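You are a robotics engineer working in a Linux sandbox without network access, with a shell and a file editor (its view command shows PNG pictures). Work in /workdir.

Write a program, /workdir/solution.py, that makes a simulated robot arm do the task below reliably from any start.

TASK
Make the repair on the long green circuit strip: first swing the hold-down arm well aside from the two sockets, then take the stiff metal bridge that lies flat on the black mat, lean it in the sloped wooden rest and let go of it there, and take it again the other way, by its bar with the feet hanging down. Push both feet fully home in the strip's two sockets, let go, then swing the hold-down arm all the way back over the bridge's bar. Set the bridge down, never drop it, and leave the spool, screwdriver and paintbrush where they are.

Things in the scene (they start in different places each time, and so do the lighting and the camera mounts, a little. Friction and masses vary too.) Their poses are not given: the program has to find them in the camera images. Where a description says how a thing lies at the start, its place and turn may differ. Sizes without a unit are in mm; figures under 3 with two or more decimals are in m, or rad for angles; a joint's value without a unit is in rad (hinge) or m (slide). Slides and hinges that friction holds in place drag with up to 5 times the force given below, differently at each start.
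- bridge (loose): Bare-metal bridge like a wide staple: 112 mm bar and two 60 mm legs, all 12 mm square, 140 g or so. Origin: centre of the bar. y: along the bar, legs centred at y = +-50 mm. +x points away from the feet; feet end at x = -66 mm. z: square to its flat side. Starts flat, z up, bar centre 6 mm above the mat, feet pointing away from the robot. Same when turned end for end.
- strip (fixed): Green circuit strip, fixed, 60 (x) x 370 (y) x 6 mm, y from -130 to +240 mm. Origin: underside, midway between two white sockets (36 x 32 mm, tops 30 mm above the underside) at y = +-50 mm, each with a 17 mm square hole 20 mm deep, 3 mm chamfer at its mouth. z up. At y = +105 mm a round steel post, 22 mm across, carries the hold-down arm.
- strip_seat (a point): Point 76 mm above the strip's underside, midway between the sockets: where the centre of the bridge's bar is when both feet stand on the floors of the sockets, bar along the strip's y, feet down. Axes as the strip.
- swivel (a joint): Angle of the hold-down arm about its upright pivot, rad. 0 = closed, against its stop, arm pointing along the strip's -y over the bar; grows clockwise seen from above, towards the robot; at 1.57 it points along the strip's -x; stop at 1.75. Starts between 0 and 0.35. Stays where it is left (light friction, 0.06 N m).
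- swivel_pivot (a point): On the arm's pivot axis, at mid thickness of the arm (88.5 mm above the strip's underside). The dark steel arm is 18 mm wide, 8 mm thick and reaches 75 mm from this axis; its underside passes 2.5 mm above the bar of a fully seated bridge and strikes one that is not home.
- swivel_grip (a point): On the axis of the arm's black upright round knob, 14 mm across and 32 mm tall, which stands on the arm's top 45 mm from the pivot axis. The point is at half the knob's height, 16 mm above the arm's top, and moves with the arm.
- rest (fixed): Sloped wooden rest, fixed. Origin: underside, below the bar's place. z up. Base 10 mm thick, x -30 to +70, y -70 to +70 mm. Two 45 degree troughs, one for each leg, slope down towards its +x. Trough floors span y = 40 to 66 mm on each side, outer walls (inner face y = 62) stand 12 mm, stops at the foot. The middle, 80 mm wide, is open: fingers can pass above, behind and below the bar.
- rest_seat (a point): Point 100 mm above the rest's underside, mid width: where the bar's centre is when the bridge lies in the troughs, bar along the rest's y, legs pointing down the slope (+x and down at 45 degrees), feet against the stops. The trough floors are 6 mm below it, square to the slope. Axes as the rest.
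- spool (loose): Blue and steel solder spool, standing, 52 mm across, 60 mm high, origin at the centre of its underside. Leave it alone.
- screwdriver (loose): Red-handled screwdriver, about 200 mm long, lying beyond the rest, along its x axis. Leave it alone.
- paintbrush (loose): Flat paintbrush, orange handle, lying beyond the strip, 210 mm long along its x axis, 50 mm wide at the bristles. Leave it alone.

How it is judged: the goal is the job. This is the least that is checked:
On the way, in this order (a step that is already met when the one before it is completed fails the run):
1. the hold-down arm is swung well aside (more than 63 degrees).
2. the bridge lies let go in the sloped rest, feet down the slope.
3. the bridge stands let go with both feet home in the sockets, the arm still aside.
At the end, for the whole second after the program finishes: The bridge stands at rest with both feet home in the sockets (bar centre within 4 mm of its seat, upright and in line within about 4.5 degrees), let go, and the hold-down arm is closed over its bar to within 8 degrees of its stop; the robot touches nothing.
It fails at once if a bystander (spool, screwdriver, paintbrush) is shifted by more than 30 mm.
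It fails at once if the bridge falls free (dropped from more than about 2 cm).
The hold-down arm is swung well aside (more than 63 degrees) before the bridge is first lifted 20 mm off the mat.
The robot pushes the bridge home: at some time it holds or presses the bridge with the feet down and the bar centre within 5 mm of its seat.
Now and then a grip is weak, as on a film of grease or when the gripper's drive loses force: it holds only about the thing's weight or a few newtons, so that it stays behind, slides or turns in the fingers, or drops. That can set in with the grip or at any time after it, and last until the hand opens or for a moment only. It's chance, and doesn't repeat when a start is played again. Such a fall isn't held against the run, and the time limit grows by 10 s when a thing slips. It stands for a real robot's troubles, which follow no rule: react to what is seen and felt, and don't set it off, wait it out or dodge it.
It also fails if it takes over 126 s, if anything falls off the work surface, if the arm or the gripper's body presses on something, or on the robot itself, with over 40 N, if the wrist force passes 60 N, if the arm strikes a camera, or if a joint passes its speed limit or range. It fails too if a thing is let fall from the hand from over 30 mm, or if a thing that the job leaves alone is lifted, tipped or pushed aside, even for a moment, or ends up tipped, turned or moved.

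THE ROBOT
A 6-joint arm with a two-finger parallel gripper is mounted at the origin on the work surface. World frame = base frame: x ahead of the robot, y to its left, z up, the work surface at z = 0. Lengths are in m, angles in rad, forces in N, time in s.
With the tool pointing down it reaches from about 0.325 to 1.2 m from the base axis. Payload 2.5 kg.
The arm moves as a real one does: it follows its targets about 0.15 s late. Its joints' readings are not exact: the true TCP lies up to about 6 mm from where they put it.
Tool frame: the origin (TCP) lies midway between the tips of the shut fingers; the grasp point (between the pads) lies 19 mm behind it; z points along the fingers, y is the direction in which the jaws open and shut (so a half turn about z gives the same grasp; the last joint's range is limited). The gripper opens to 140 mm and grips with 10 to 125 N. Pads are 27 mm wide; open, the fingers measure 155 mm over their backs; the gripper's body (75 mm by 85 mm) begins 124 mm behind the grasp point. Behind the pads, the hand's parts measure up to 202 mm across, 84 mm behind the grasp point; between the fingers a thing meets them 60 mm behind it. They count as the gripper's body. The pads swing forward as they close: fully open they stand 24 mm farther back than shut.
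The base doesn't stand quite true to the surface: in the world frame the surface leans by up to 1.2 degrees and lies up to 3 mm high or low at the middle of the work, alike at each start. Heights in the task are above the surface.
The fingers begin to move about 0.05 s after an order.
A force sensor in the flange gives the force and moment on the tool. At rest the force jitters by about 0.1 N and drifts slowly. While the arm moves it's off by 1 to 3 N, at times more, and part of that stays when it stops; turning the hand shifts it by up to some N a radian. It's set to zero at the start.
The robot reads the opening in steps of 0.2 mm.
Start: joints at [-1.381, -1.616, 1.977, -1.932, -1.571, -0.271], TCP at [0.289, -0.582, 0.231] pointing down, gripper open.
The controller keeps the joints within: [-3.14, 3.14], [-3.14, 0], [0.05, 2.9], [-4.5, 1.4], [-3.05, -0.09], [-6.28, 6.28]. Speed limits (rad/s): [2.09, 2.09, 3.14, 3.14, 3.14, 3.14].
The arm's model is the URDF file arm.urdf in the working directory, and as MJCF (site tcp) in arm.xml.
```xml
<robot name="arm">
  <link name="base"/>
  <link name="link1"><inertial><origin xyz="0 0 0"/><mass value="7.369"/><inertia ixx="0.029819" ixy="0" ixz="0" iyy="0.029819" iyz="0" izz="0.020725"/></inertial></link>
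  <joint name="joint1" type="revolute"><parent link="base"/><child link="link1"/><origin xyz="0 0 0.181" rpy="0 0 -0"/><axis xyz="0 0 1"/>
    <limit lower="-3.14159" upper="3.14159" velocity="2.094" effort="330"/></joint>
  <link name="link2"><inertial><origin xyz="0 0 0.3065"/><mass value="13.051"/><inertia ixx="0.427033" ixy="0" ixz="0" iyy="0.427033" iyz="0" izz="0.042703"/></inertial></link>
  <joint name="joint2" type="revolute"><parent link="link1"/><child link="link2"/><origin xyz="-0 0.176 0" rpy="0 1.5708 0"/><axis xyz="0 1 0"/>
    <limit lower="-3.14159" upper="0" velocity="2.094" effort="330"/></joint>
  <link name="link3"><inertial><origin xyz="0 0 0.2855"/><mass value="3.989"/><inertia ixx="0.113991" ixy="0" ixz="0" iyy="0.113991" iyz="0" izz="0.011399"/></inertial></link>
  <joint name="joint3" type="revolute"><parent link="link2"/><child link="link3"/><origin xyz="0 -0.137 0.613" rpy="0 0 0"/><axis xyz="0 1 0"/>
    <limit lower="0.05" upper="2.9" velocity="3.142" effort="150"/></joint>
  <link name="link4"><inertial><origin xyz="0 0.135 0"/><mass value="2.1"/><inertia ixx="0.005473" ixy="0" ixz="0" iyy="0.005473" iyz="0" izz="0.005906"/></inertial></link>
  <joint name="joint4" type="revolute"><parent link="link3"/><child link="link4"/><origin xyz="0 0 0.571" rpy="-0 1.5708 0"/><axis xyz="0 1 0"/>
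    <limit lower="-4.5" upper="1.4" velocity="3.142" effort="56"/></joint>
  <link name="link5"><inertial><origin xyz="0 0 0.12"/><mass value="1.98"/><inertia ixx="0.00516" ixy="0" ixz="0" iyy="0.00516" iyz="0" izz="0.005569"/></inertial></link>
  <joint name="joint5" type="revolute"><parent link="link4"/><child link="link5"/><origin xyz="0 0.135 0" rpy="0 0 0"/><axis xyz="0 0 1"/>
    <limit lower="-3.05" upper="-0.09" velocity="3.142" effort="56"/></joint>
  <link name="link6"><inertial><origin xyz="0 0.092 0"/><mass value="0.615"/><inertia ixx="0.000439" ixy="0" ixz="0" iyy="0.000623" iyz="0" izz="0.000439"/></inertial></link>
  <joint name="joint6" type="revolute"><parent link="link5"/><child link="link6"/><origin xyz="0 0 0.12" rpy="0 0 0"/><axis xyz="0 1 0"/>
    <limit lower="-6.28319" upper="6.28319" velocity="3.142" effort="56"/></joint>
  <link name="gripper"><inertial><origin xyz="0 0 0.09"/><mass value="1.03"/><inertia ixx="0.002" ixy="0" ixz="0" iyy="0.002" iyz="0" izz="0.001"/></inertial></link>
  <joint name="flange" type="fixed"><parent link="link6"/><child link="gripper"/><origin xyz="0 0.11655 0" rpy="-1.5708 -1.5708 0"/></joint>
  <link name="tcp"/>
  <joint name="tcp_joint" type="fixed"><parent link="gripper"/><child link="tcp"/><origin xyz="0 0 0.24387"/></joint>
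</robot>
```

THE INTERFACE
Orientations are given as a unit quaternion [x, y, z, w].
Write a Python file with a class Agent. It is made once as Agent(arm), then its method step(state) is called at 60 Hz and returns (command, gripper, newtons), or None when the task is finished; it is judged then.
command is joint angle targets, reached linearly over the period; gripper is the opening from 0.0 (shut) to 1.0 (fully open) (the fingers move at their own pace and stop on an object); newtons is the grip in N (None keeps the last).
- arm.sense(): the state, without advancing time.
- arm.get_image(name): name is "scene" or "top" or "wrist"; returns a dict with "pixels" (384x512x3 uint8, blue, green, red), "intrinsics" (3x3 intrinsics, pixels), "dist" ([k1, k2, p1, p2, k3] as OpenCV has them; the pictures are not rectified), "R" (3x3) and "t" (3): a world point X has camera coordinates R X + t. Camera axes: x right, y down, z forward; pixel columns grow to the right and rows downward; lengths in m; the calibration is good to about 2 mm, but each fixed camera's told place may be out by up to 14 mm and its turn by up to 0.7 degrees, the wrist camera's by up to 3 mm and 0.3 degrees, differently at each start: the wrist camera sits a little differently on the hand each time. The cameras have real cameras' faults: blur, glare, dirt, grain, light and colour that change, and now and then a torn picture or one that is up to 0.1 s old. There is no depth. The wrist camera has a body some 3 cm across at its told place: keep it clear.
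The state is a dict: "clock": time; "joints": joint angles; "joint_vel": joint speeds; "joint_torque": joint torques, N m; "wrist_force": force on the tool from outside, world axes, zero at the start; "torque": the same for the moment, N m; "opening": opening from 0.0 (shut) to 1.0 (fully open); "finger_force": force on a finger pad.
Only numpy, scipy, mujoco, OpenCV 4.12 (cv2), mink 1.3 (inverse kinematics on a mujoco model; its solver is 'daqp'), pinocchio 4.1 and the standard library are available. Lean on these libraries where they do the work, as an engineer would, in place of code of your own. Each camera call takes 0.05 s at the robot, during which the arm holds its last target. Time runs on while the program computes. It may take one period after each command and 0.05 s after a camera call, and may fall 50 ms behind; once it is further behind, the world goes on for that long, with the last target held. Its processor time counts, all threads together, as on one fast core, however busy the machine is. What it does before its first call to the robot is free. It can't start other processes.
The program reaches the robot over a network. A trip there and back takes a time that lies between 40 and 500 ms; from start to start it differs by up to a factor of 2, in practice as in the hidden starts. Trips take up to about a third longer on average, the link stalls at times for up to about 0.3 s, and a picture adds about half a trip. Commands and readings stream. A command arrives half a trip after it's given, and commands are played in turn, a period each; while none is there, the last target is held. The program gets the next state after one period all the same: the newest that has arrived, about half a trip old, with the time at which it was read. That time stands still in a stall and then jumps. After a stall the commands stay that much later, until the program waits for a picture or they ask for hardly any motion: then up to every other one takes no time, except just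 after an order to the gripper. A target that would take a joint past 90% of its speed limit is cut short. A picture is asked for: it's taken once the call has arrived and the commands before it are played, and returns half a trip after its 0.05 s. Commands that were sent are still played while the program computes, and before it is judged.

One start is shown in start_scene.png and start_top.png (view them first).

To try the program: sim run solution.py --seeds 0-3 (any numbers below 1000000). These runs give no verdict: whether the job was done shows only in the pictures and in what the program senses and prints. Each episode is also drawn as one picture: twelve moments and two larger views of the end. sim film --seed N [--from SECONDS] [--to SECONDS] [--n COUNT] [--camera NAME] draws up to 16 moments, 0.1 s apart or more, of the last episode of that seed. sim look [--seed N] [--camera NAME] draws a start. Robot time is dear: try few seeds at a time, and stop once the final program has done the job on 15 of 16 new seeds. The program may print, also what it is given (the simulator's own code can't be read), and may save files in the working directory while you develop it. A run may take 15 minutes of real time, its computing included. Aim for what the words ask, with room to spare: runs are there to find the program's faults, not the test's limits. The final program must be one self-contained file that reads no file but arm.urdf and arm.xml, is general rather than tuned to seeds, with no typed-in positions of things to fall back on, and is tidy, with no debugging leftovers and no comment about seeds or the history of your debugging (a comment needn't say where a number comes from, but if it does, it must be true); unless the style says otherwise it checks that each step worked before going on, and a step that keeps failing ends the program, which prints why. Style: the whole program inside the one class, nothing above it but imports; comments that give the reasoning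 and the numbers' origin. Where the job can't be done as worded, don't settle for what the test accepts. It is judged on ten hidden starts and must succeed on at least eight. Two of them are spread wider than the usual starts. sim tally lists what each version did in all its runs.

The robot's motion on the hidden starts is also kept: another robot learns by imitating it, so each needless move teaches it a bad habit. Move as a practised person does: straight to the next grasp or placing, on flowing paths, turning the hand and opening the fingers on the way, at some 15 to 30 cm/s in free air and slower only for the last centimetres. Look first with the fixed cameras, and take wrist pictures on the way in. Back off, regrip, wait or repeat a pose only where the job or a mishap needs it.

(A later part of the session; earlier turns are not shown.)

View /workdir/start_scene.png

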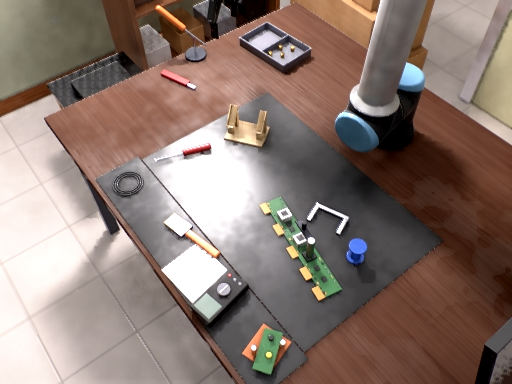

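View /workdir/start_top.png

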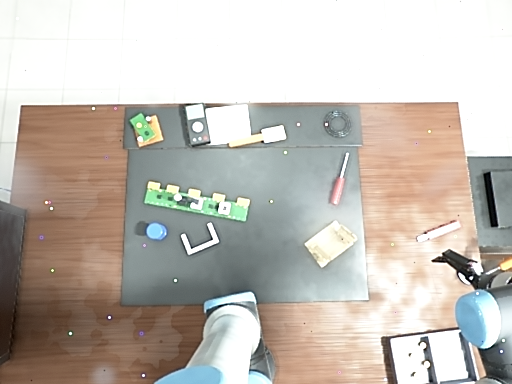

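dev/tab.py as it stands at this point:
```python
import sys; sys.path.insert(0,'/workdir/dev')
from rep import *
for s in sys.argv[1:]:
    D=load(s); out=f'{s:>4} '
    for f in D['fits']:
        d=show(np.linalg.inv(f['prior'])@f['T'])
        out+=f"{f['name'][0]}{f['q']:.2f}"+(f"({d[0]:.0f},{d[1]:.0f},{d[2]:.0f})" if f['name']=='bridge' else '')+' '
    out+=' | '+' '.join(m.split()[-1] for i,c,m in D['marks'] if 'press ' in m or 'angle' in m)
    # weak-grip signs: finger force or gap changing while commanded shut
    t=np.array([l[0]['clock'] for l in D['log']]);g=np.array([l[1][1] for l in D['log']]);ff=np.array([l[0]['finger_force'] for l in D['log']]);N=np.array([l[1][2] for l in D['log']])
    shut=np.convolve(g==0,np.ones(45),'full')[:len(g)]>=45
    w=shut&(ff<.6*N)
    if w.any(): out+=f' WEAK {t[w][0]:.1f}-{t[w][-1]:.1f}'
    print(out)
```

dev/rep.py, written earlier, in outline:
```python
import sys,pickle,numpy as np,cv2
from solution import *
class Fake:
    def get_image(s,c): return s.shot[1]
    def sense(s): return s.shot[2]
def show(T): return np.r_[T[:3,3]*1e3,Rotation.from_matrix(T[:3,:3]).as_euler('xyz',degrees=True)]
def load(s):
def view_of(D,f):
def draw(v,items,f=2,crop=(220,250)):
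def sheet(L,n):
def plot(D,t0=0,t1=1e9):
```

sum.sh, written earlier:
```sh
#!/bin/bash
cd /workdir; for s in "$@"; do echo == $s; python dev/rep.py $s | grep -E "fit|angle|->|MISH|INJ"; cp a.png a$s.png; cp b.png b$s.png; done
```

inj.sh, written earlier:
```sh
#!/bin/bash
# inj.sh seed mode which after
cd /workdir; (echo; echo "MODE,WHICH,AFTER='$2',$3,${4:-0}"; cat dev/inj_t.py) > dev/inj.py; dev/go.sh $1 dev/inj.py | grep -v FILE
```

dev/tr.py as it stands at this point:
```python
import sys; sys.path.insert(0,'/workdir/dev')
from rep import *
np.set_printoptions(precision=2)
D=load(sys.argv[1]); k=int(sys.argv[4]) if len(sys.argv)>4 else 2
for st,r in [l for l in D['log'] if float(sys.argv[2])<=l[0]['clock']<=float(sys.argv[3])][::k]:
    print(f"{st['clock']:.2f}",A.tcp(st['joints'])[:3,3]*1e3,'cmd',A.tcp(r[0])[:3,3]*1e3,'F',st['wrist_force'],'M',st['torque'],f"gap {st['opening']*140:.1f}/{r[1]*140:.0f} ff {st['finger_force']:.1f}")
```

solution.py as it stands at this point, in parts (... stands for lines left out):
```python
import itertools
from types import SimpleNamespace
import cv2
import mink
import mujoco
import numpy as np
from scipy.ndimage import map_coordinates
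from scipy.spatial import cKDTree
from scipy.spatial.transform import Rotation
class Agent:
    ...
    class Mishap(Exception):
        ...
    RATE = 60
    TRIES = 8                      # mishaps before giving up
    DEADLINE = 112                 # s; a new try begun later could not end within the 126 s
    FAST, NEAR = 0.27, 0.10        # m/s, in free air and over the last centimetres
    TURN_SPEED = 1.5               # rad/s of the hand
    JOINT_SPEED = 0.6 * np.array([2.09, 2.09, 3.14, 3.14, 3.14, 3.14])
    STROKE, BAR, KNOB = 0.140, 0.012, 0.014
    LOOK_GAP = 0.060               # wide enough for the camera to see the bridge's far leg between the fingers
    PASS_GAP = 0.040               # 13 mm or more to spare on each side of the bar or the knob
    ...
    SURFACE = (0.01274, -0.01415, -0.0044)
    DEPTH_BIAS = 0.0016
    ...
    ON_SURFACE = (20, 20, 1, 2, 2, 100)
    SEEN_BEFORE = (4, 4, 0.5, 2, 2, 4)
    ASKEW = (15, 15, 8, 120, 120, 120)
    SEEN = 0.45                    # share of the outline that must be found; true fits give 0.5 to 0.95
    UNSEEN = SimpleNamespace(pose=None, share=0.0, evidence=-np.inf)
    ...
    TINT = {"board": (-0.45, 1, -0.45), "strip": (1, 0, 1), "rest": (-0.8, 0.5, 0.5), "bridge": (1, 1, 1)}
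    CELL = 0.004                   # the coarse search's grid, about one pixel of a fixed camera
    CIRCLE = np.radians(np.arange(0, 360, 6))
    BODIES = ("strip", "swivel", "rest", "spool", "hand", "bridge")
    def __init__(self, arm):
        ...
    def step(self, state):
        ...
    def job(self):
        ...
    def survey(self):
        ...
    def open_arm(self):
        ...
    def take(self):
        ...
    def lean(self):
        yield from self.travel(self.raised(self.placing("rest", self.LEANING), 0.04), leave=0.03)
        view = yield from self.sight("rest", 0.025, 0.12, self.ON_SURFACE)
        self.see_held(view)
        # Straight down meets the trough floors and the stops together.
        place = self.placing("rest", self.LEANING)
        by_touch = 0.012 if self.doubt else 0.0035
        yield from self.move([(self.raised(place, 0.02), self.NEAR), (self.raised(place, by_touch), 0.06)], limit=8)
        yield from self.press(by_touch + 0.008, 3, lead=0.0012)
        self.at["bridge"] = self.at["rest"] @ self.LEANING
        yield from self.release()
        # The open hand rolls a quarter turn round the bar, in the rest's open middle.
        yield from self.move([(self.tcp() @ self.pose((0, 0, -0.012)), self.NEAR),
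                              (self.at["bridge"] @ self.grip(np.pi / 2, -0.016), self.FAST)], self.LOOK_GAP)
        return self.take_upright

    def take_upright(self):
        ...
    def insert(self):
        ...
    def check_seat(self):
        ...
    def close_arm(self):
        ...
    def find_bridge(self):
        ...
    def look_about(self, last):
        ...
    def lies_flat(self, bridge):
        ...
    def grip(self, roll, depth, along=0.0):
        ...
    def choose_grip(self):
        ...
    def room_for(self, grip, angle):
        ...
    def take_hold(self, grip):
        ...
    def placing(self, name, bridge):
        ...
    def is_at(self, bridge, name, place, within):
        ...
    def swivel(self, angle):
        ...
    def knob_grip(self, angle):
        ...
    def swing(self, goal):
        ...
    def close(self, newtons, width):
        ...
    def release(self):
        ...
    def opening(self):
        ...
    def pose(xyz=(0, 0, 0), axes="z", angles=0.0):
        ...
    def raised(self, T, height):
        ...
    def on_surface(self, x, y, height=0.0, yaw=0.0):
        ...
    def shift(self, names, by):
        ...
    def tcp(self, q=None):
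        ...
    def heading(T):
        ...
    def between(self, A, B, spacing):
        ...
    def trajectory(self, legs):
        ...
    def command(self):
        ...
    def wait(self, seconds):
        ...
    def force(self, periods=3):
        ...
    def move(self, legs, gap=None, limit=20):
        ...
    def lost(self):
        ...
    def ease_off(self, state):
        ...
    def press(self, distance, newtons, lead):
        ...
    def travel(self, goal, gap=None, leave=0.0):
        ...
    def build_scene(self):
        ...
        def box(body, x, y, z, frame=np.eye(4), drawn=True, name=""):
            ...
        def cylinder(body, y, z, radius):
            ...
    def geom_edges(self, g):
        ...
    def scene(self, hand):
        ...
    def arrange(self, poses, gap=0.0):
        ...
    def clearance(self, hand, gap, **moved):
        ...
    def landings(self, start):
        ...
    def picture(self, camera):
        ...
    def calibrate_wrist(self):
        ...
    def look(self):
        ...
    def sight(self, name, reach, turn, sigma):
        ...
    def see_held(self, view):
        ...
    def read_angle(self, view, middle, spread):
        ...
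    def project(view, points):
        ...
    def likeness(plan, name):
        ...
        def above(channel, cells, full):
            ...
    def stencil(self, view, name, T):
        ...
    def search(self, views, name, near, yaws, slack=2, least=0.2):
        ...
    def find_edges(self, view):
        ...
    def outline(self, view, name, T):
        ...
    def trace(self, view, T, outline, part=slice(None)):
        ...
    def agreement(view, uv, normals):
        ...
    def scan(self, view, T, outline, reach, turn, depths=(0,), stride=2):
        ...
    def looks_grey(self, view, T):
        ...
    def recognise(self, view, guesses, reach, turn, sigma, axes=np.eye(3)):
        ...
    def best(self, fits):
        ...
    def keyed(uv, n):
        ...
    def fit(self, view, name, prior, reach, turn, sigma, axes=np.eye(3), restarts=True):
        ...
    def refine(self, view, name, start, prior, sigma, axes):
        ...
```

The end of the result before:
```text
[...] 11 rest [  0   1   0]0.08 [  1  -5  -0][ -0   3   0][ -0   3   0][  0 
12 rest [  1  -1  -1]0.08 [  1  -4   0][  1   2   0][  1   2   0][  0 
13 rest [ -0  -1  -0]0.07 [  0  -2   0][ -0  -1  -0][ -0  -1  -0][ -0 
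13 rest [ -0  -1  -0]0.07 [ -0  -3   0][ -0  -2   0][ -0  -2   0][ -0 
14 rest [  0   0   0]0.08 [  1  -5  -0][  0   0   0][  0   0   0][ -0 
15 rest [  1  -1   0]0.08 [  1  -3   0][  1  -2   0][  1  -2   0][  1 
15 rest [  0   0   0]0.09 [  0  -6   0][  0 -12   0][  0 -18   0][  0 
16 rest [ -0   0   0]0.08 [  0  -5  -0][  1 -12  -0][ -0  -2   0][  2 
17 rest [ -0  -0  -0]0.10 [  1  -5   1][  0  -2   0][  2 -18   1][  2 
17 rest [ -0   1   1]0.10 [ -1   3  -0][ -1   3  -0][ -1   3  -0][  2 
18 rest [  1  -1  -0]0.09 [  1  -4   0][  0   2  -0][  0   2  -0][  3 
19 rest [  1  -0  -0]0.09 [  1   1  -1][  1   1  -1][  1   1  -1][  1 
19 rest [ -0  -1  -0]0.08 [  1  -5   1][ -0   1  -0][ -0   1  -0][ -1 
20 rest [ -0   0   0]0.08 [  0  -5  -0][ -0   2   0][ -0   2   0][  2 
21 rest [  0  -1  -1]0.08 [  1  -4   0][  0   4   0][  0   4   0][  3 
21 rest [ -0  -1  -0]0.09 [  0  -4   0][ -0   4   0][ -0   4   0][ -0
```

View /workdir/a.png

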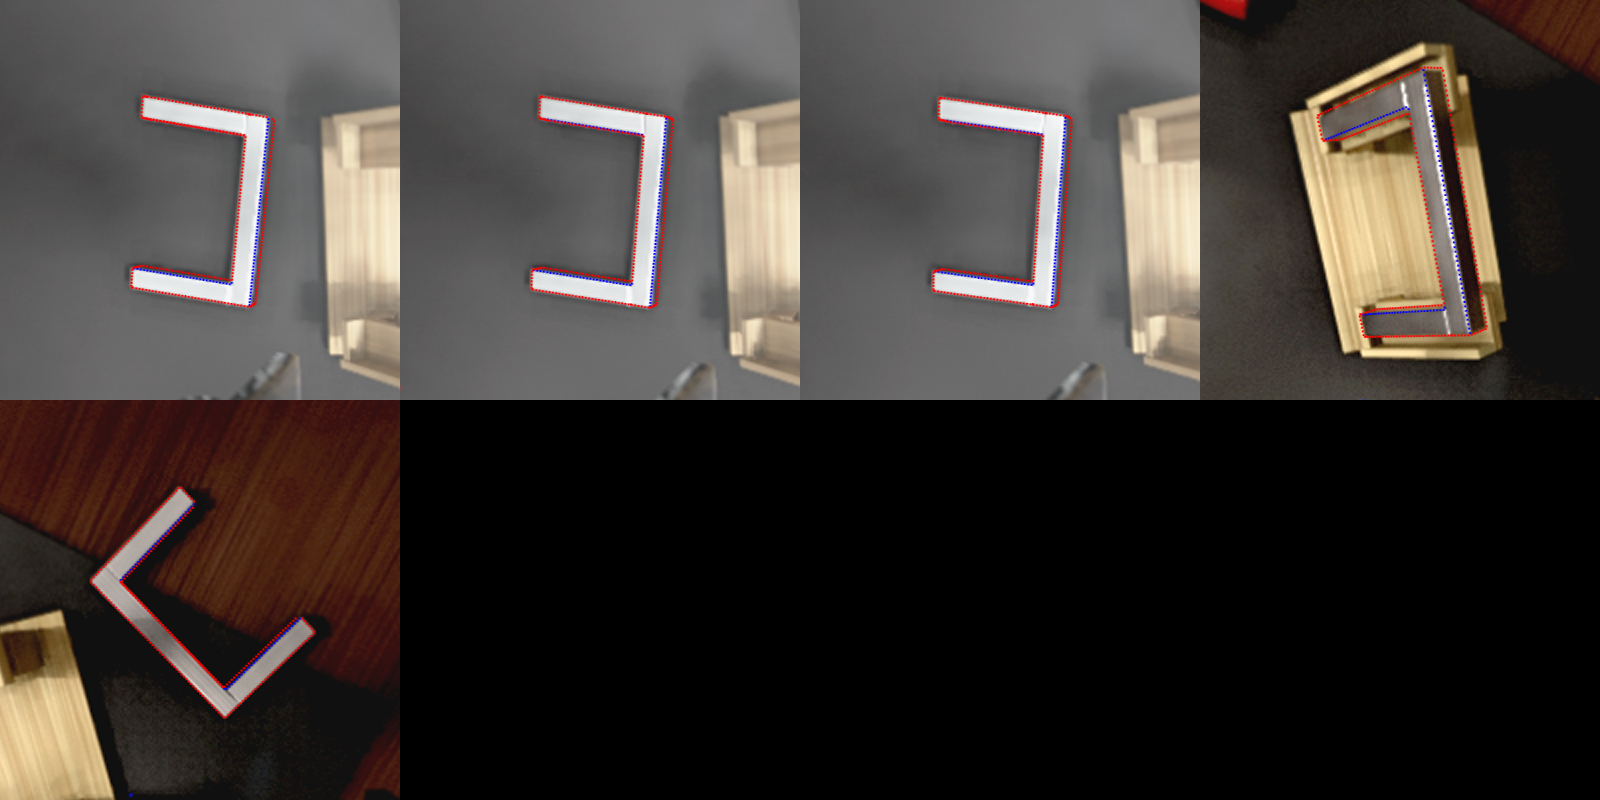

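```bash
cd /workdir && python dev/tr.py 19 17.2 19.3 6; echo; python dev/tr.py 20 15.5 17.7 6;echo; python dev/tr.py 17 35.7 37.8 6
```

```text
17.20 [ 493.92 -343.4   145.71] cmd [ 493.99 -343.49  145.84] F [-0.26  0.52 -2.58] M [ 1.54 -1.42 -0.01] gap 10.6/0 ff 19.1
17.32 [ 493.91 -343.4   145.71] cmd [ 493.77 -343.35  144.68] F [-0.72  0.34 -2.49] M [ 1.54 -1.42 -0.01] gap 10.6/0 ff 19.1
17.38 [ 493.92 -343.4   145.72] cmd [ 492.78 -342.72  139.4 ] F [-0.68  0.65 -2.51] M [ 1.54 -1.42 -0.01] gap 10.6/0 ff 19.1
17.52 [ 493.91 -343.4   145.72] cmd [ 491.23 -341.75  130.78] F [-0.65  0.48 -2.89] M [ 1.53 -1.42 -0.  ] gap 10.6/0 ff 19.1
17.61 [ 493.91 -343.4   145.65] cmd [ 490.28 -341.16  122.94] F [-0.64  0.41 -2.78] M [ 1.53 -1.41 -0.01] gap 10.6/0 ff 19.1
17.72 [ 493.74 -343.28  144.36] cmd [ 490.09 -341.04  116.62] F [-0.6   0.27 -2.19] M [ 1.47 -1.39  0.01] gap 10.6/0 ff 19.1
17.81 [ 493.06 -342.84  140.45] cmd [ 490.08 -341.04  111.66] F [-0.27  0.13 -2.13] M [ 1.5  -1.4   0.01] gap 10.6/0 ff 19.1
17.91 [ 491.84 -342.08  133.73] cmd [ 490.07 -341.03  109.42] F [-0.98  0.62 -2.19] M [ 1.52 -1.41 -0.  ] gap 10.6/0 ff 19.1
17.99 [ 490.89 -341.49  127.47] cmd [ 490.07 -341.03  109.15] F [-0.45  0.16 -2.12] M [ 1.55 -1.42 -0.02] gap 10.6/0 ff 19.1
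18.10 [ 490.25 -341.11  120.05] cmd [ 490.07 -341.03  109.15] F [-0.63 -0.11 -2.98] M [ 1.55 -1.44 -0.01] gap 10.6/0 ff 19.1
18.20 [ 490.03 -340.98  114.46] cmd [ 490.07 -341.03  109.15] F [-0.17  0.21 -2.88] M [ 1.57 -1.45 -0.02] gap 10.6/0 ff 19.1
18.30 [ 489.93 -340.91  110.95] cmd [ 490.07 -341.03  109.15] F [-0.63  0.11 -2.8 ] M [ 1.57 -1.45 -0.01] gap 10.6/0 ff 19.1
18.41 [ 489.93 -340.92  109.49] cmd [ 490.08 -341.03  108.42] F [-0.25  0.71 -1.98] M [ 1.53 -1.36 -0.04] gap 10.6/0 ff 19.2
18.52 [ 490.09 -340.97  109.25] cmd [ 490.08 -341.02  108.26] F [0.28 1.98 0.6 ] M [ 1.53 -1.1  -0.23] gap 10.6/0 ff 19.4
18.62 [ 490.15 -340.98  109.22] cmd [ 490.09 -340.97  109.25] F [0.39 2.22 0.8 ] M [ 1.51 -1.08 -0.24] gap 10.6/11 ff 19.5
18.72 [ 490.2  -341.01  109.15] cmd [ 490.09 -340.97  109.25] F [0.8  3.52 2.35] M [ 1.49 -0.89 -0.35] gap 10.6/27 ff 19.6
18.81 [ 490.36 -341.06  108.97] cmd [ 490.09 -340.97  109.25] F [1.76 6.16 6.66] M [ 1.41 -0.49 -0.59] gap 10.6/40 ff 20.1
18.91 [ 490.52 -341.07  108.91] cmd [ 490.48 -340.57  109.79] F [2.3  5.22 4.59] M [ 1.4  -0.86 -0.31] gap 10.6/41 ff 19.9
19.01 [ 490.26 -340.98  109.05] cmd [ 492.37 -338.46  112.63] F [-0.94  0.29 -1.06] M [ 1.25 -1.15 -0.01] gap 17.2/43 ff 0.0
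19.12 [ 490.11 -340.97  109.19] cmd [ 493.49 -336.18  115.75] F [-0.55  0.14 -0.86] M [ 1.24 -1.16 -0.  ] gap 34.8/44 ff 0.0
19.22 [ 490.11 -340.94  109.25] cmd [ 492.48 -336.25  116.33] F [-0.55 -0.03 -0.97] M [ 1.24 -1.16 -0.  ] gap 40.5/45 ff 0.0
19.30 [ 490.29 -340.67  109.55] cmd [ 491.57 -337.53  116.27] F [-0.95  0.08 -0.94] M [ 1.25 -1.17 -0.01] gap 41.6/47 ff 0.0

15.52 [ 422.26 -225.44  146.25] cmd [ 422.11 -226.38  142.16] F [-4.19 -1.74 -3.19] M [ 1.95 -0.48 -0.08] gap 10.8/0 ff 17.4
15.62 [ 422.26 -225.45  146.25] cmd [ 421.65 -228.02  134.13] F [-4.27 -1.58 -3.12] M [ 1.96 -0.48 -0.09] gap 10.8/0 ff 17.4
15.70 [ 422.27 -225.48  146.15] cmd [ 421.19 -229.4   125.61] F [-4.06 -1.49 -2.93] M [ 1.93 -0.48 -0.09] gap 10.8/0 ff 17.4
15.81 [ 422.29 -225.83  144.67] cmd [ 421.02 -229.84  118.8 ] F [-3.85 -1.27 -2.63] M [ 1.91 -0.48 -0.08] gap 10.8/0 ff 17.4
15.92 [ 422.1  -226.87  139.73] cmd [ 421.   -229.86  113.16] F [-4.22 -1.39 -1.81] M [ 1.89 -0.47 -0.08] gap 10.8/0 ff 17.4
16.02 [ 421.65 -228.23  132.39] cmd [ 420.98 -229.85  109.74] F [-4.71 -1.59 -3.31] M [ 1.94 -0.46 -0.1 ] gap 10.8/0 ff 17.4
16.11 [ 421.24 -229.15  125.41] cmd [ 420.97 -229.85  108.92] F [-4.61 -1.64 -3.17] M [ 1.96 -0.47 -0.08] gap 10.8/0 ff 17.4
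16.22 [ 421.   -229.64  118.71] cmd [ 420.97 -229.85  108.91] F [-4.03 -1.69 -3.25] M [ 1.95 -0.47 -0.09] gap 10.8/0 ff 17.4
16.31 [ 420.93 -229.75  114.03] cmd [ 420.97 -229.85  108.91] F [-4.69 -1.74 -2.93] M [ 1.99 -0.48 -0.09] gap 10.8/0 ff 17.4
16.41 [ 420.85 -229.78  110.72] cmd [ 420.97 -229.85  108.91] F [-4.43 -2.4  -2.82] M [ 1.99 -0.47 -0.09] gap 10.8/0 ff 17.4
16.51 [ 420.85 -229.78  109.33] cmd [ 420.98 -229.85  108.5 ] F [-4.43 -1.77 -2.33] M [ 1.96 -0.46 -0.09] gap 10.8/0 ff 17.4
16.62 [ 420.89 -229.79  108.92] cmd [ 420.99 -229.85  107.71] F [-4.39 -1.8  -2.49] M [ 1.95 -0.46 -0.1 ] gap 10.8/0 ff 17.4
16.71 [ 420.9  -229.8   108.84] cmd [ 420.99 -229.86  107.63] F [-4.46 -2.01 -2.48] M [ 1.95 -0.46 -0.09] gap 10.8/0 ff 17.4
16.82 [ 420.92 -229.8   108.65] cmd [ 420.99 -229.86  107.45] F [-4.36 -2.01 -2.48] M [ 1.94 -0.46 -0.09] gap 10.8/0 ff 17.4
16.92 [ 420.94 -229.81  108.13] cmd [ 421.   -229.86  106.92] F [-4.37 -1.68 -1.96] M [ 1.9  -0.45 -0.08] gap 10.8/0 ff 17.4
17.00 [ 421.08 -229.84  107.96] cmd [ 420.99 -229.84  107.6 ] F [-4.96  4.75  4.36] M [ 1.86  0.08 -0.59] gap 10.8/0 ff 18.2
17.11 [ 421.22 -229.86  107.89] cmd [ 420.98 -229.83  108.  ] F [-5.52  7.32  7.38] M [ 1.78  0.32 -0.8 ] gap 10.8/19 ff 18.5
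17.22 [ 421.43 -229.89  107.76] cmd [ 420.98 -229.83  108.  ] F [-6.23 13.79 14.9 ] M [ 1.66  0.91 -1.33] gap 10.8/35 ff 19.4
17.27 [ 421.52 -229.89  107.76] cmd [ 421.   -229.74  108.08] F [-6.2  13.73 13.83] M [ 1.74  0.86 -1.27] gap 10.8/41 ff 19.3
17.38 [ 421.35 -229.81  107.88] cmd [ 421.38 -228.19  109.65] F [-4.44 -2.22 -1.78] M [ 1.75 -0.41 -0.1 ] gap 13.8/42 ff 0.0
17.50 [ 421.02 -229.81  107.92] cmd [ 421.99 -224.97  113.09] F [-4.53 -1.92 -1.76] M [ 1.7  -0.41 -0.1 ] gap 32.1/43 ff 0.0
17.57 [ 421.01 -229.81  107.97] cmd [ 421.56 -224.02  114.62] F [-4.52 -1.67 -1.76] M [ 1.7  -0.41 -0.09] gap 40.0/45 ff 0.0
17.70 [ 421.04 -229.44  108.31] cmd [ 421.08 -225.31  114.65] F [-4.5  -1.89 -2.2 ] M [ 1.71 -0.41 -0.09] gap 41.6/46 ff 0.0

35.71 [ 435.59 -349.82  146.53] cmd [ 436.39 -348.5   140.3 ] F [-1.91 -1.88 -1.25] M [ 1.96 -1.16  0.01] gap 10.8/0 ff 16.1
35.82 [ 435.59 -349.82  146.53] cmd [ 437.22 -346.72  131.79] F [-1.8  -1.87 -1.27] M [ 1.96 -1.16  0.01] gap 10.8/0 ff 16.1
35.91 [ 435.58 -349.82  146.51] cmd [ 437.68 -345.7   124.09] F [-2.16 -1.49 -1.03] M [ 1.95 -1.16  0.01] gap 10.8/0 ff 16.1
36.00 [ 435.68 -349.74  146.09] cmd [ 437.75 -345.53  117.85] F [-2.23 -1.98 -0.8 ] M [ 1.91 -1.14  0.01] gap 10.8/0 ff 16.1
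36.10 [ 436.04 -349.17  143.44] cmd [ 437.74 -345.52  113.05] F [-2.32 -2.03 -1.35] M [ 1.86 -1.11  0.  ] gap 10.8/0 ff 16.1
36.17 [ 436.52 -348.24  139.18] cmd [ 437.73 -345.52  111.02] F [-2.13 -1.44 -0.66] M [ 1.88 -1.14  0.  ] gap 10.8/0 ff 16.1
36.31 [ 437.28 -346.45  129.22] cmd [ 437.73 -345.51  110.8 ] F [-2.02 -1.8  -1.21] M [ 1.98 -1.21  0.02] gap 10.8/0 ff 16.1
36.40 [ 437.54 -345.8   122.87] cmd [ 437.73 -345.51  110.8 ] F [-1.77 -1.42 -1.44] M [ 1.97 -1.22  0.01] gap 10.8/0 ff 16.1
36.50 [ 437.61 -345.51  116.96] cmd [ 437.73 -345.51  110.8 ] F [-2.13 -1.81 -1.63] M [ 1.97 -1.23  0.  ] gap 10.8/0 ff 16.1
36.62 [ 437.58 -345.4   112.61] cmd [ 437.73 -345.51  110.8 ] F [-1.85 -1.34 -0.75] M [ 1.94 -1.23  0.02] gap 10.8/0 ff 16.2
36.72 [ 437.67 -345.42  111.26] cmd [ 437.73 -345.52  110.24] F [-1.38 -0.24  0.09] M [ 1.88 -1.21  0.02] gap 10.8/0 ff 16.3
36.81 [ 437.73 -345.45  110.91] cmd [ 437.74 -345.52  109.71] F [-1.45  0.24  1.06] M [ 1.86 -1.18  0.01] gap 10.8/0 ff 16.3
36.91 [ 437.77 -345.46  110.81] cmd [ 437.74 -345.52  109.61] F [-1.82  0.13  0.86] M [ 1.87 -1.18  0.  ] gap 10.8/0 ff 16.3
37.01 [ 437.78 -345.46  110.77] cmd [ 437.74 -345.52  109.57] F [-1.83 -0.11  1.17] M [ 1.86 -1.18 -0.  ] gap 10.8/0 ff 16.3
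37.12 [ 437.81 -345.48  110.41] cmd [ 437.76 -345.51  109.74] F [-1.7   0.42  1.95] M [ 1.8  -1.16  0.  ] gap 10.8/0 ff 16.4
37.21 [ 437.9  -345.52  110.1 ] cmd [ 437.8  -345.48  110.49] F [-0.92  4.65  5.96] M [ 1.79 -0.7  -0.37] gap 10.8/13 ff 16.9
37.31 [ 438.02 -345.55  110.01] cmd [ 437.8  -345.48  110.49] F [-0.61  6.35  8.12] M [ 1.78 -0.5  -0.52] gap 10.8/29 ff 17.1
37.42 [ 438.1  -345.57  109.95] cmd [ 437.81 -345.47  110.51] F [-0.38  6.46  9.12] M [ 1.69 -0.33 -0.61] gap 10.8/40 ff 17.2
37.52 [ 438.1  -345.53  110.04] cmd [ 438.25 -344.75  111.32] F [0.33 1.13 1.97] M [ 1.86 -1.45  0.29] gap 10.8/42 ff 16.5
37.61 [ 437.88 -345.46  110.23] cmd [ 439.8  -342.05  114.46] F [-2.07 -1.61  0.54] M [ 1.54 -0.96  0.01] gap 19.0/43 ff 0.0
37.71 [ 437.81 -345.48  110.42] cmd [ 440.23 -340.03  116.99] F [-2.09 -1.27  0.59] M [ 1.56 -0.97  0.  ] gap 32.1/44 ff 0.0
37.79 [ 437.81 -345.48  110.48] cmd [ 439.34 -340.68  117.15] F [-2.03 -1.53  0.39] M [ 1.56 -0.97  0.01] gap 40.2/45 ff 0.0
```

```bash
cd /workdir && sed -i 's/by_touch = 0.012 if self.doubt else 0.0035/by_touch = 0.012 if self.doubt else 0.005/' solution.py && cat >> dev/inj_t.py <<'E'
    def sight(s,*a):
        if MODE=='hover' and s.n==WHICH and s.held is not None and s.fire is None:
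            s.fire=1; s.say('INJ hover')
            if AFTER: yield from s.move([(s.placing('strip',s.pose((AFTER,0.006,0.04))@s.SEATED),0.1)])
            yield from s.wait(0.3)
            for _ in range(12): yield s.q,0.02/0.14,s.newtons
            yield from s.wait(0.2)
        return (yield from super().sight(*a))
E
dev/inj.sh 21 drop 2 0.25; dev/inj.sh 18 hover 1 0; dev/inj.sh 20 hover 2 -0.008;  dev/inj.sh 22 hover 2 -0.02; dev/sum.sh 21 18 20 22 | cut -c1-120
```

```text
seed 21: ran (45.57 s, 3.0 s of it while the program computed)
  peaks (forces smoothed over 0.04 s; joint_speed as a share of its limit): {'wrist_N': 26.38, 'joint_speed': 0.6}
  printed:
    25.3 s, insert: the bridge slipped out of the fingers
seed 21 drawn, picture: /workdir/pics/film_70_21.png
1 run
seed 18: ran (44.55 s, 2.92 s of it while the program computed)
  peaks (forces smoothed over 0.04 s; joint_speed as a share of its limit): {'wrist_N': 24.76, 'joint_speed': 0.6}
  printed:
    15.0 s, lean: the bridge slipped out of the fingers
seed 18 drawn, picture: /workdir/pics/film_71_18.png
1 run
seed 20: ran (40.43 s, 2.42 s of it while the program computed)
  peaks (forces smoothed over 0.04 s; joint_speed as a share of its limit): {'wrist_N': 24.66, 'joint_speed': 0.6}
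  printed:
seed 20 drawn, picture: /workdir/pics/film_72_20.png
1 run
seed 22: ran (46.65 s, 2.55 s of it while the program computed)
  peaks (forces smoothed over 0.04 s; joint_speed as a share of its limit): {'wrist_N': 26.63, 'joint_speed': 0.6}
  printed:
seed 22 drawn, picture: /workdir/pics/film_73_22.png
1 run
== 21
  1.18   fit hand 0.75 e39 [ 290.5 -583.9  231.3  179.9    0.0  -63.7] d [ 2.2 -0.6 -0.1 -0.1 -0.0  0.1]
  6.77   fit strip 0.64 e241 [629.0 168.3   3.4  -0.4   0.8  -9.3] d [ 0.1 -7.8  0.3  0.0 -0.0 -1.3]
  6.77   angle 0.37
 12.47   fit bridge 0.78 e167 [474.5  38.2  12.6   0.3  -0.8 172.9] d [ 2.7 -1.6  0.8 -0.0 -0.0 -1.1]
 16.73   fit rest 0.90 e266 [ 392.9 -324.2    8.8    0.3    0.8   40.9] d [-0.2  2.2  0.2  0.0  0.0 -1.1]
 16.73   fit bridge 0.61 e82 [ 395.6 -324.1  147.9   -1.0  -45.7 -137.6] d [ 0.0 -0.4 -0.3 -0.4 -0.0  0.1]
 16.73   held [-0.4  0.   0.3] doubt False pried False
 20.25   -> press 5.1
 22.64   fit rest 0.54 e122 [ 389.1 -327.5   10.6    0.3    0.8   40.9] d [-5.0  0.0  1.7  0.0  0.0 -0.0]
 22.64   fit bridge 0.74 e71 [ 390.4 -327.3  110.2   -0.3  -45.8 -138.8] d [ 0.0  0.1 -0.4  0.2  0.0 -0.0]
 24.38 INJ drop
 25.27   MISHAP in move the bridge slipped out of the fingers
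 25.27   MISHAP in travel the bridge slipped out of the fingers
 25.27   MISHAP in insert the bridge slipped out of the fingers
 27.15   fit rest 0.97 e300 [ 391.7 -325.2   11.5    0.3    0.8   40.9] d [ 3.4  0.1  1.0 -0.0 -0.0 -0.0]
 27.15   fit bridge 0.72 e136 [ 394.4 -325.4  115.2   -0.9  -46.3 -138.6] d [ 2.3  1.3  2.9 -0.3 -0.5  0.1]
 27.15   fit bridge 0.31 e-7 [ 598.4 -413.6   14.4   -0.0    0.0   21.6] d [ 0.6 -0.6  0.1 -0.0  0.0 -0.1]
 29.12   fit rest 0.55 e121 [ 388.8 -328.0   11.4    0.3    0.8   40.9] d [-4.0 -0.2 -0.2  0.0  0.0  0.0]
 29.12   fit bridge 0.76 e74 [ 389.8 -327.9  110.8   -0.2  -45.8 -138.8] d [ 0.0  0.1 -0.8  0.2  0.0 -0.0]
 33.86   fit strip 0.66 e112 [629.2 169.2   3.5  -0.4   0.8  -9.3] d [ 0.0  1.0  0.1 -0.0 -0.0  0.0]
 33.86   fit bridge 0.84 e80 [578.1 155.9 122.9 142.3 -89.1  28.5] d [-2.4  0.2  0.4  0.1 -0.0 -0.2]
 33.86   held [ 0.2 -0.4  2.4] doubt False pried False
 36.82   -> press 1.9
 38.95   fit bridge 0.78 e93 [630.6 168.9  79.4 151.8 -89.1  19.0] d [-0.2  0.7  0.5  0.1 -0.0 -0.0]
 43.94   fit strip 0.82 e237 [628.8 168.1   3.6  -0.4   0.7  -9.3] d [-0.2 -1.2  0.0  0.0 -0.0 -0.1]
 43.94   angle 0.01
== 18
  1.10   fit hand 0.61 e21 [ 289.8 -581.0  231.9  180.0    0.0  -63.6] d [-0.8 -1.2 -0.7 -0.0 -0.0 -0.0]
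  6.82   fit strip 0.69 e297 [652.3 156.1   3.2  -0.4   0.8  -9.8] d [ -0.0 -12.1   0.4   0.0  -0.0  -1.8]
  6.82   angle 0.325
 12.40   fit bridge 0.89 e191 [ 483.3   94.7   12.4   -0.0   -0.8 -160.3] d [1.4 1.0 0.9 0.0 0.0 1.7]
 14.97   MISHAP in move the bridge slipped out of the fingers
 14.97   MISHAP in travel the bridge slipped out of the fingers
 14.97   MISHAP in lean the bridge slipped out of the fingers
 16.95   fit rest 0.97 e17 [ 599.2 -145.4    5.0    0.7    0.5   72.0] d [-6.4  0.1  0.1  0.0 -0.0  0.0]
 16.95   fit bridge 0.78 e191 [ 481.6   93.6   13.2   -0.3    0.4 -160.5] d [ 0.2 -1.4  1.8 -0.3  0.4 -0.7]
 16.95   fit bridge 0.30 e10 [ 489.5   73.9   51.5    0.2   -5.3 -160.2] d [-0.5 -1.9  0.1 -0.4  0.6 -3.4]
 18.67   fit bridge 0.91 e192 [ 482.2   94.3   12.4   -0.1   -0.8 -160.6] d [-0.7 -0.5  0.9 -0.0  0.0 -0.1]
 22.48   fit rest 0.83 e104 [ 601.2 -143.2    4.5    0.7    0.5   73.4] d [-4.5 -0.8 -0.3 -0.0 -0.0  1.4]
 22.48   fit bridge 0.60 e68 [ 603.5 -137.4  145.7   -1.0  -45.2 -107.5] d [ 0.9  0.7  1.3 -0.1  0.1 -0.0]
 22.48   held [ 0.7  0.9 -1.3] doubt False pried False
 23.95   -> press -0.5
 26.32   fit rest 0.63 e168 [ 599.3 -145.3    6.5    0.6    0.5   73.5] d [-2.5  1.3  1.9 -0.0  0.0  0.0]
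 26.32   fit bridge 0.83 e105 [ 601.2 -144.4  106.9   -0.8  -45.5 -106.0] d [-0.1  0.5  0.7  0.0  0.0 -0.0]
 30.20   fit strip 0.84 e124 [652.9 156.2   3.3  -0.4   0.7  -9.8] d [ 0.6  0.2  0.1 -0.0 -0.0  0.0]
 30.20   fit bridge 0.91 e87 [600.4 143.8 124.0 138.2 -89.1  32.2] d [-0.9  0.9 -0.7 -0.1 -0.1 -0.3]
 30.20   held [0.9 0.7 0.9] doubt True pried False
 35.98   -> press 25.3
 38.01   fit bridge 0.56 e68 [654.7 157.7  80.4 151.2 -89.1  18.9] d [ 1.1 -1.3  0.4 -0.1 -0.1 -0.1]
 42.94   fit strip 0.83 e257 [651.9 155.5   3.4  -0.4   0.7  -9.8] d [-0.9 -0.8  0.1 -0.0 -0.0 -0.0]
 42.94   angle 0.01
== 20
  1.02   fit hand 0.41 e-5 [ 290.3 -582.4  232.1 -180.0    0.0  -63.6] d [ 0.7 -1.1 -0.9  0.0 -0.0 -0.0]
  6.05   fit strip 0.75 e290 [656.3 -11.4   3.5  -0.2   0.8   0.5] d [ 8.3  6.6  0.0 -0.0 -0.0  0.5]
  6.05   angle 0.115
 11.52   fit bridge 0.84 e181 [ 497.2   67.5   12.3    0.1   -0.8 -175.6] d [ 2.6 -5.2  0.9 -0.0  0.0 -1.6]
 15.42   fit rest 0.85 e141 [ 419.1 -229.7    7.1    0.7    0.4   78.4] d [-5.5  1.0 -0.7 -0.0 -0.0  0.4]
 15.42   fit bridge 0.83 e122 [ 422.4 -224.0  147.5   -1.0  -45.3 -101.5] d [ 0.9 -0.2 -0.3 -0.0 -0.1  0.0]
 15.42   held [-0.2  0.9  0.3] doubt False pried False
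 17.70   -> press 2.2
 20.02   fit rest 0.70 e171 [ 417.4 -230.0    8.3    0.7    0.4   78.5] d [-0.6  1.7  1.1 -0.0 -0.0  0.1]
 20.02   fit bridge 0.92 e102 [ 419.2 -229.4  108.1   -0.8  -45.4 -100.8] d [-0.2  0.5  0.1  0.2 -0.0 -0.0]
 23.42 INJ hover
 25.56   fit strip 0.93 e149 [655.9 -11.4   3.5  -0.3   0.8   0.5] d [-0.4  0.1 -0.0 -0.0 -0.0  0.0]
 25.56   fit bridge 0.89 e78 [649.5  -8.1 100.1 146.5 -89.0  34.0] d [-19.6   3.0  -0.1  -0.0  -0.0  -0.3]
 25.56   held [ 3.   0.1 19.6] doubt True pried True
 31.77   -> press 29.7
 33.79   fit bridge 0.64 e77 [658.8 -12.2  79.7 160.9 -89.2  19.5] d [ 0.2  1.1  1.9 -0.1 -0.0 -0.0]
 38.82   fit strip 0.83 e251 [655.7 -11.6   3.4  -0.2   0.8   0.5] d [-0.2 -0.2 -0.1  0.0 -0.0 -0.0]
 38.82   angle 0.01
== 22
  1.58   fit hand 0.80 e46 [ 289.1 -582.3  231.5  180.0    0.0  -63.6] d [ 0.1 -0.1 -0.3 -0.0 -0.0  0.0]
  6.89   fit strip 0.67 e241 [690.5 -79.8   3.8  -0.1   0.8   3.7] d [18.2 -5.1  0.4  0.1 -0.0 -0.3]
  6.89   angle 0.175
 12.48   fit bridge 0.87 e192 [512.5  94.6  10.5   0.6  -0.6 155.7] d [ 5.7  2.1 -0.5 -0.0 -0.0 -0.3]
 16.92   fit rest 0.94 e254 [ 529.5 -233.2    6.1    0.7    0.5   72.7] d [-2.0  0.4 -0.1 -0.0  0.0  0.7]
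 16.92   fit bridge 0.78 e114 [ 531.9 -230.1  145.4   -1.5  -45.5 -107.5] d [-0.1  0.2 -0.1 -0.5 -0.2  0.0]
 16.92   held [ 0.2 -0.1  0.1] doubt False pried False
 21.08   -> press 5.4
 23.61   fit rest 0.58 e136 [ 528.5 -235.0    7.0    0.6    0.5   72.7] d [-2.1  0.4  0.9 -0.0 -0.0  0.0]
 23.61   fit bridge 0.91 e119 [ 529.8 -234.2  107.3   -0.8  -45.4 -106.7] d [-0.0 -0.1  0.5  0.1  0.1 -0.0]
 26.98 INJ hover
 29.32   fit strip 0.78 e166 [690.2 -79.5   3.7  -0.1   0.8   3.6] d [-0.3  0.3 -0.0  0.0  0.0 -0.0]
 29.32   fit bridge 0.77 e76 [672.3 -74.2  98.1 170.4 -89.1  13.3] d [-21.9  -0.5   0.8   0.1  -0.0  -0.0]
 29.32   held [-0.5 -0.8 21.9] doubt True pried True
 37.39   -> press 32.1
 39.62   fit bridge 0.62 e80 [689.5 -81.3  79.1 167.1 -89.1  16.5] d [-0.6  1.9 -1.9  0.0 -0.1 -0.1]
 45.00   fit strip 0.80 e242 [690.2 -79.8   3.7  -0.1   0.8   3.6] d [ 0.0 -0.3 -0.1  0.0 -0.0 -0.0]
 45.00   angle 0.01
```

```bash
cd /workdir && python dev/tr.py 18 13.9 14.9 3; python dev/tab.py 12 13 14 15 16 17 18 19 20 21 22 | sed 's/.*|//'; python - <<'E'
import sys; sys.path.insert(0,'/workdir/dev')
from rep import *
D=load(18)
for st,r in [l for l in D['log'] if 27.5<l[0]['clock']<36.5][::8]: print(f"{st['clock']:.1f}:{st['finger_force']:.1f}/{st['opening']*140:.1f}",end=' ')
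E
```

```text
13.91 [483.21  94.66  10.64] cmd [483.27  94.65  10.38] F [0.48 0.2  0.36] M [ 0.03 -0.04 -0.01] gap 29.8/0 ff 0.0
13.96 [483.24  94.66  10.51] cmd [483.27  94.65  10.38] F [0.27 0.33 0.24] M [ 0.03 -0.04 -0.  ] gap 22.4/0 ff 0.0
14.00 [483.25  94.65  10.46] cmd [483.27  94.65  10.38] F [0.11 0.11 0.31] M [ 0.02 -0.05 -0.01] gap 16.3/0 ff 0.0
14.06 [483.46  94.63  10.56] cmd [483.27  94.65  10.4 ] F [-0.44 -0.11  0.5 ] M [-0.    0.09  0.  ] gap 10.8/0 ff 17.4
14.10 [483.45  94.62  10.53] cmd [483.28  94.65  10.77] F [-0.44  0.05  3.35] M [ 0.08  0.15 -0.01] gap 10.8/0 ff 17.7
14.15 [483.45  94.63  10.53] cmd [483.3   94.65  12.17] F [-0.63 -0.13  3.64] M [ 0.07  0.22 -0.  ] gap 10.8/0 ff 17.7
14.20 [483.45  94.63  10.54] cmd [483.34  94.64  15.26] F [-0.43 -0.04  4.01] M [ 0.07  0.25 -0.01] gap 10.8/0 ff 17.7
14.26 [483.45  94.63  10.52] cmd [483.41  94.6   20.24] F [ 0.21 -0.32  2.13] M [ 0.03 -0.06 -0.  ] gap 10.8/0 ff 17.6
14.31 [483.45  94.63  10.51] cmd [483.73  94.05  26.59] F [0.34 0.19 2.04] M [ 0.03 -0.07  0.01] gap 10.8/0 ff 17.6
14.37 [483.4   94.63  10.47] cmd [484.82  91.95  33.35] F [ 0.46 -0.12  0.91] M [ 0.01 -0.2  -0.01] gap 11.3/0 ff 9.6
14.40 [483.4   94.64  10.47] cmd [487.18  87.32  39.68] F [ 0.46 -0.2   0.85] M [ 0.02 -0.19 -0.01] gap 11.3/0 ff 9.1
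14.45 [483.38  94.64  10.47] cmd [490.97  79.84  45.39] F [0.6  0.12 0.23] M [ 0.02 -0.17 -0.01] gap 11.3/0 ff 9.0
14.51 [483.23  94.65  10.57] cmd [495.86  70.09  50.62] F [ 0.28  0.09 -0.84] M [ 0.03 -0.08 -0.01] gap 11.3/0 ff 8.9
14.56 [483.14  94.67  11.2 ] cmd [501.32  59.14  55.61] F [ 0.19  0.08 -1.34] M [ 0.03 -0.09 -0.  ] gap 11.3/0 ff 8.7
14.59 [483.11  94.66  12.13] cmd [506.91  47.91  60.54] F [ 0.14 -0.01 -1.25] M [ 0.05 -0.1  -0.  ] gap 11.3/0 ff 8.5
14.67 [483.08  94.62  16.31] cmd [512.51  36.67  65.47] F [-0.31  0.45 -2.25] M [ 0.05 -0.06 -0.01] gap 11.3/0 ff 6.8
14.72 [483.26  94.26  20.76] cmd [518.13  25.43  70.38] F [-1.35 -0.34 -1.6 ] M [ 0.07  0.04 -0.  ] gap 2.7/0 ff 0.0
14.75 [483.63  93.57  24.28] cmd [522.99  15.69  74.64] F [-1.21  0.25 -1.98] M [ 0.11  0.09 -0.01] gap 0.2/0 ff 0.0
14.81 [485.03  90.84  30.94] cmd [526.74   8.2   77.91] F [-1.76  1.09 -0.08] M [ 0.15  0.15 -0.01] gap 0.0/0 ff 0.0
14.86 [487.33  86.38  36.72] cmd [529.37   2.95  80.2 ] F [-1.87  1.87 -0.12] M [0.19 0.13 0.  ] gap 0.0/0 ff 0.0
 0.04 1.8 4.0 0.01 WEAK 15.5-16.1
 0.04 3.3 3.4 2.9 -0.005 WEAK 26.6-26.7
 0.25 3.1 30.8 0.01
 0.205 2.6 13.7 18.9 2.0 0.025
 0.055 3.0 1.6 0.01 WEAK 13.4-20.2
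 0.04 2.3 0.3 2.3 0.01 WEAK 24.1-24.8
 0.325 -0.5 25.3 0.01 WEAK 14.4-28.3
 0.16 -0.1 2.4 1.2 0.01 WEAK 26.1-32.9
 0.115 2.2 29.7 0.01
 0.37 5.1 1.9 0.01 WEAK 24.8-25.3
 0.175 5.4 32.1 0.01
27.5:0.0/40.2 27.6:0.0/21.2 27.8:10.6/11.5 27.9:10.6/11.5 28.1:5.2/11.8 28.2:4.7/11.8 28.3:13.2/11.3 28.5:13.2/11.3 28.6:13.2/11.3 28.7:13.2/11.3 28.9:13.2/11.3 29.0:13.2/11.3 29.1:13.2/11.3 29.2:13.2/11.3 29.4:13.2/11.3 29.5:13.2/11.3 29.6:13.2/11.3 29.8:13.2/11.3 30.4:13.2/11.3 30.6:13.2/11.3 30.7:13.2/11.3 30.9:13.2/11.3 31.0:13.2/11.3 31.1:13.2/11.3 31.2:13.2/11.3 31.4:13.2/11.3 31.5:13.2/11.3 31.7:13.2/11.3 31.8:13.2/11.3 31.9:13.2/11.3 31.9:13.2/11.3 32.2:13.2/11.3 32.3:13.2/11.3 32.5:13.2/11.3 32.6:13.2/11.3 32.7:13.2/11.3 32.9:13.2/11.3 33.0:13.2/11.3 33.1:13.2/11.3 33.3:13.2/11.3 33.4:13.2/11.3 33.5:13.2/11.3 33.7:13.2/11.3 33.8:13.2/11.3 33.9:13.2/11.3 34.1:13.2/11.3 34.2:13.2/11.3 34.3:13.2/11.3 34.5:13.2/11.3 34.6:13.2/11.3 34.7:13.2/11.3 34.9:13.2/11.3 35.0:13.2/11.3 35.1:13.2/11.3 35.3:13.2/11.3 35.4:13.2/11.3 35.5:13.2/11.3 35.7:13.2/11.3 35.8:13.2/11.3 35.9:14.4/11.3 36.1:15.4/11.3 36.2:17.1/11.3 36.3:0.0/15.4 36.5:0.0/35.9
```

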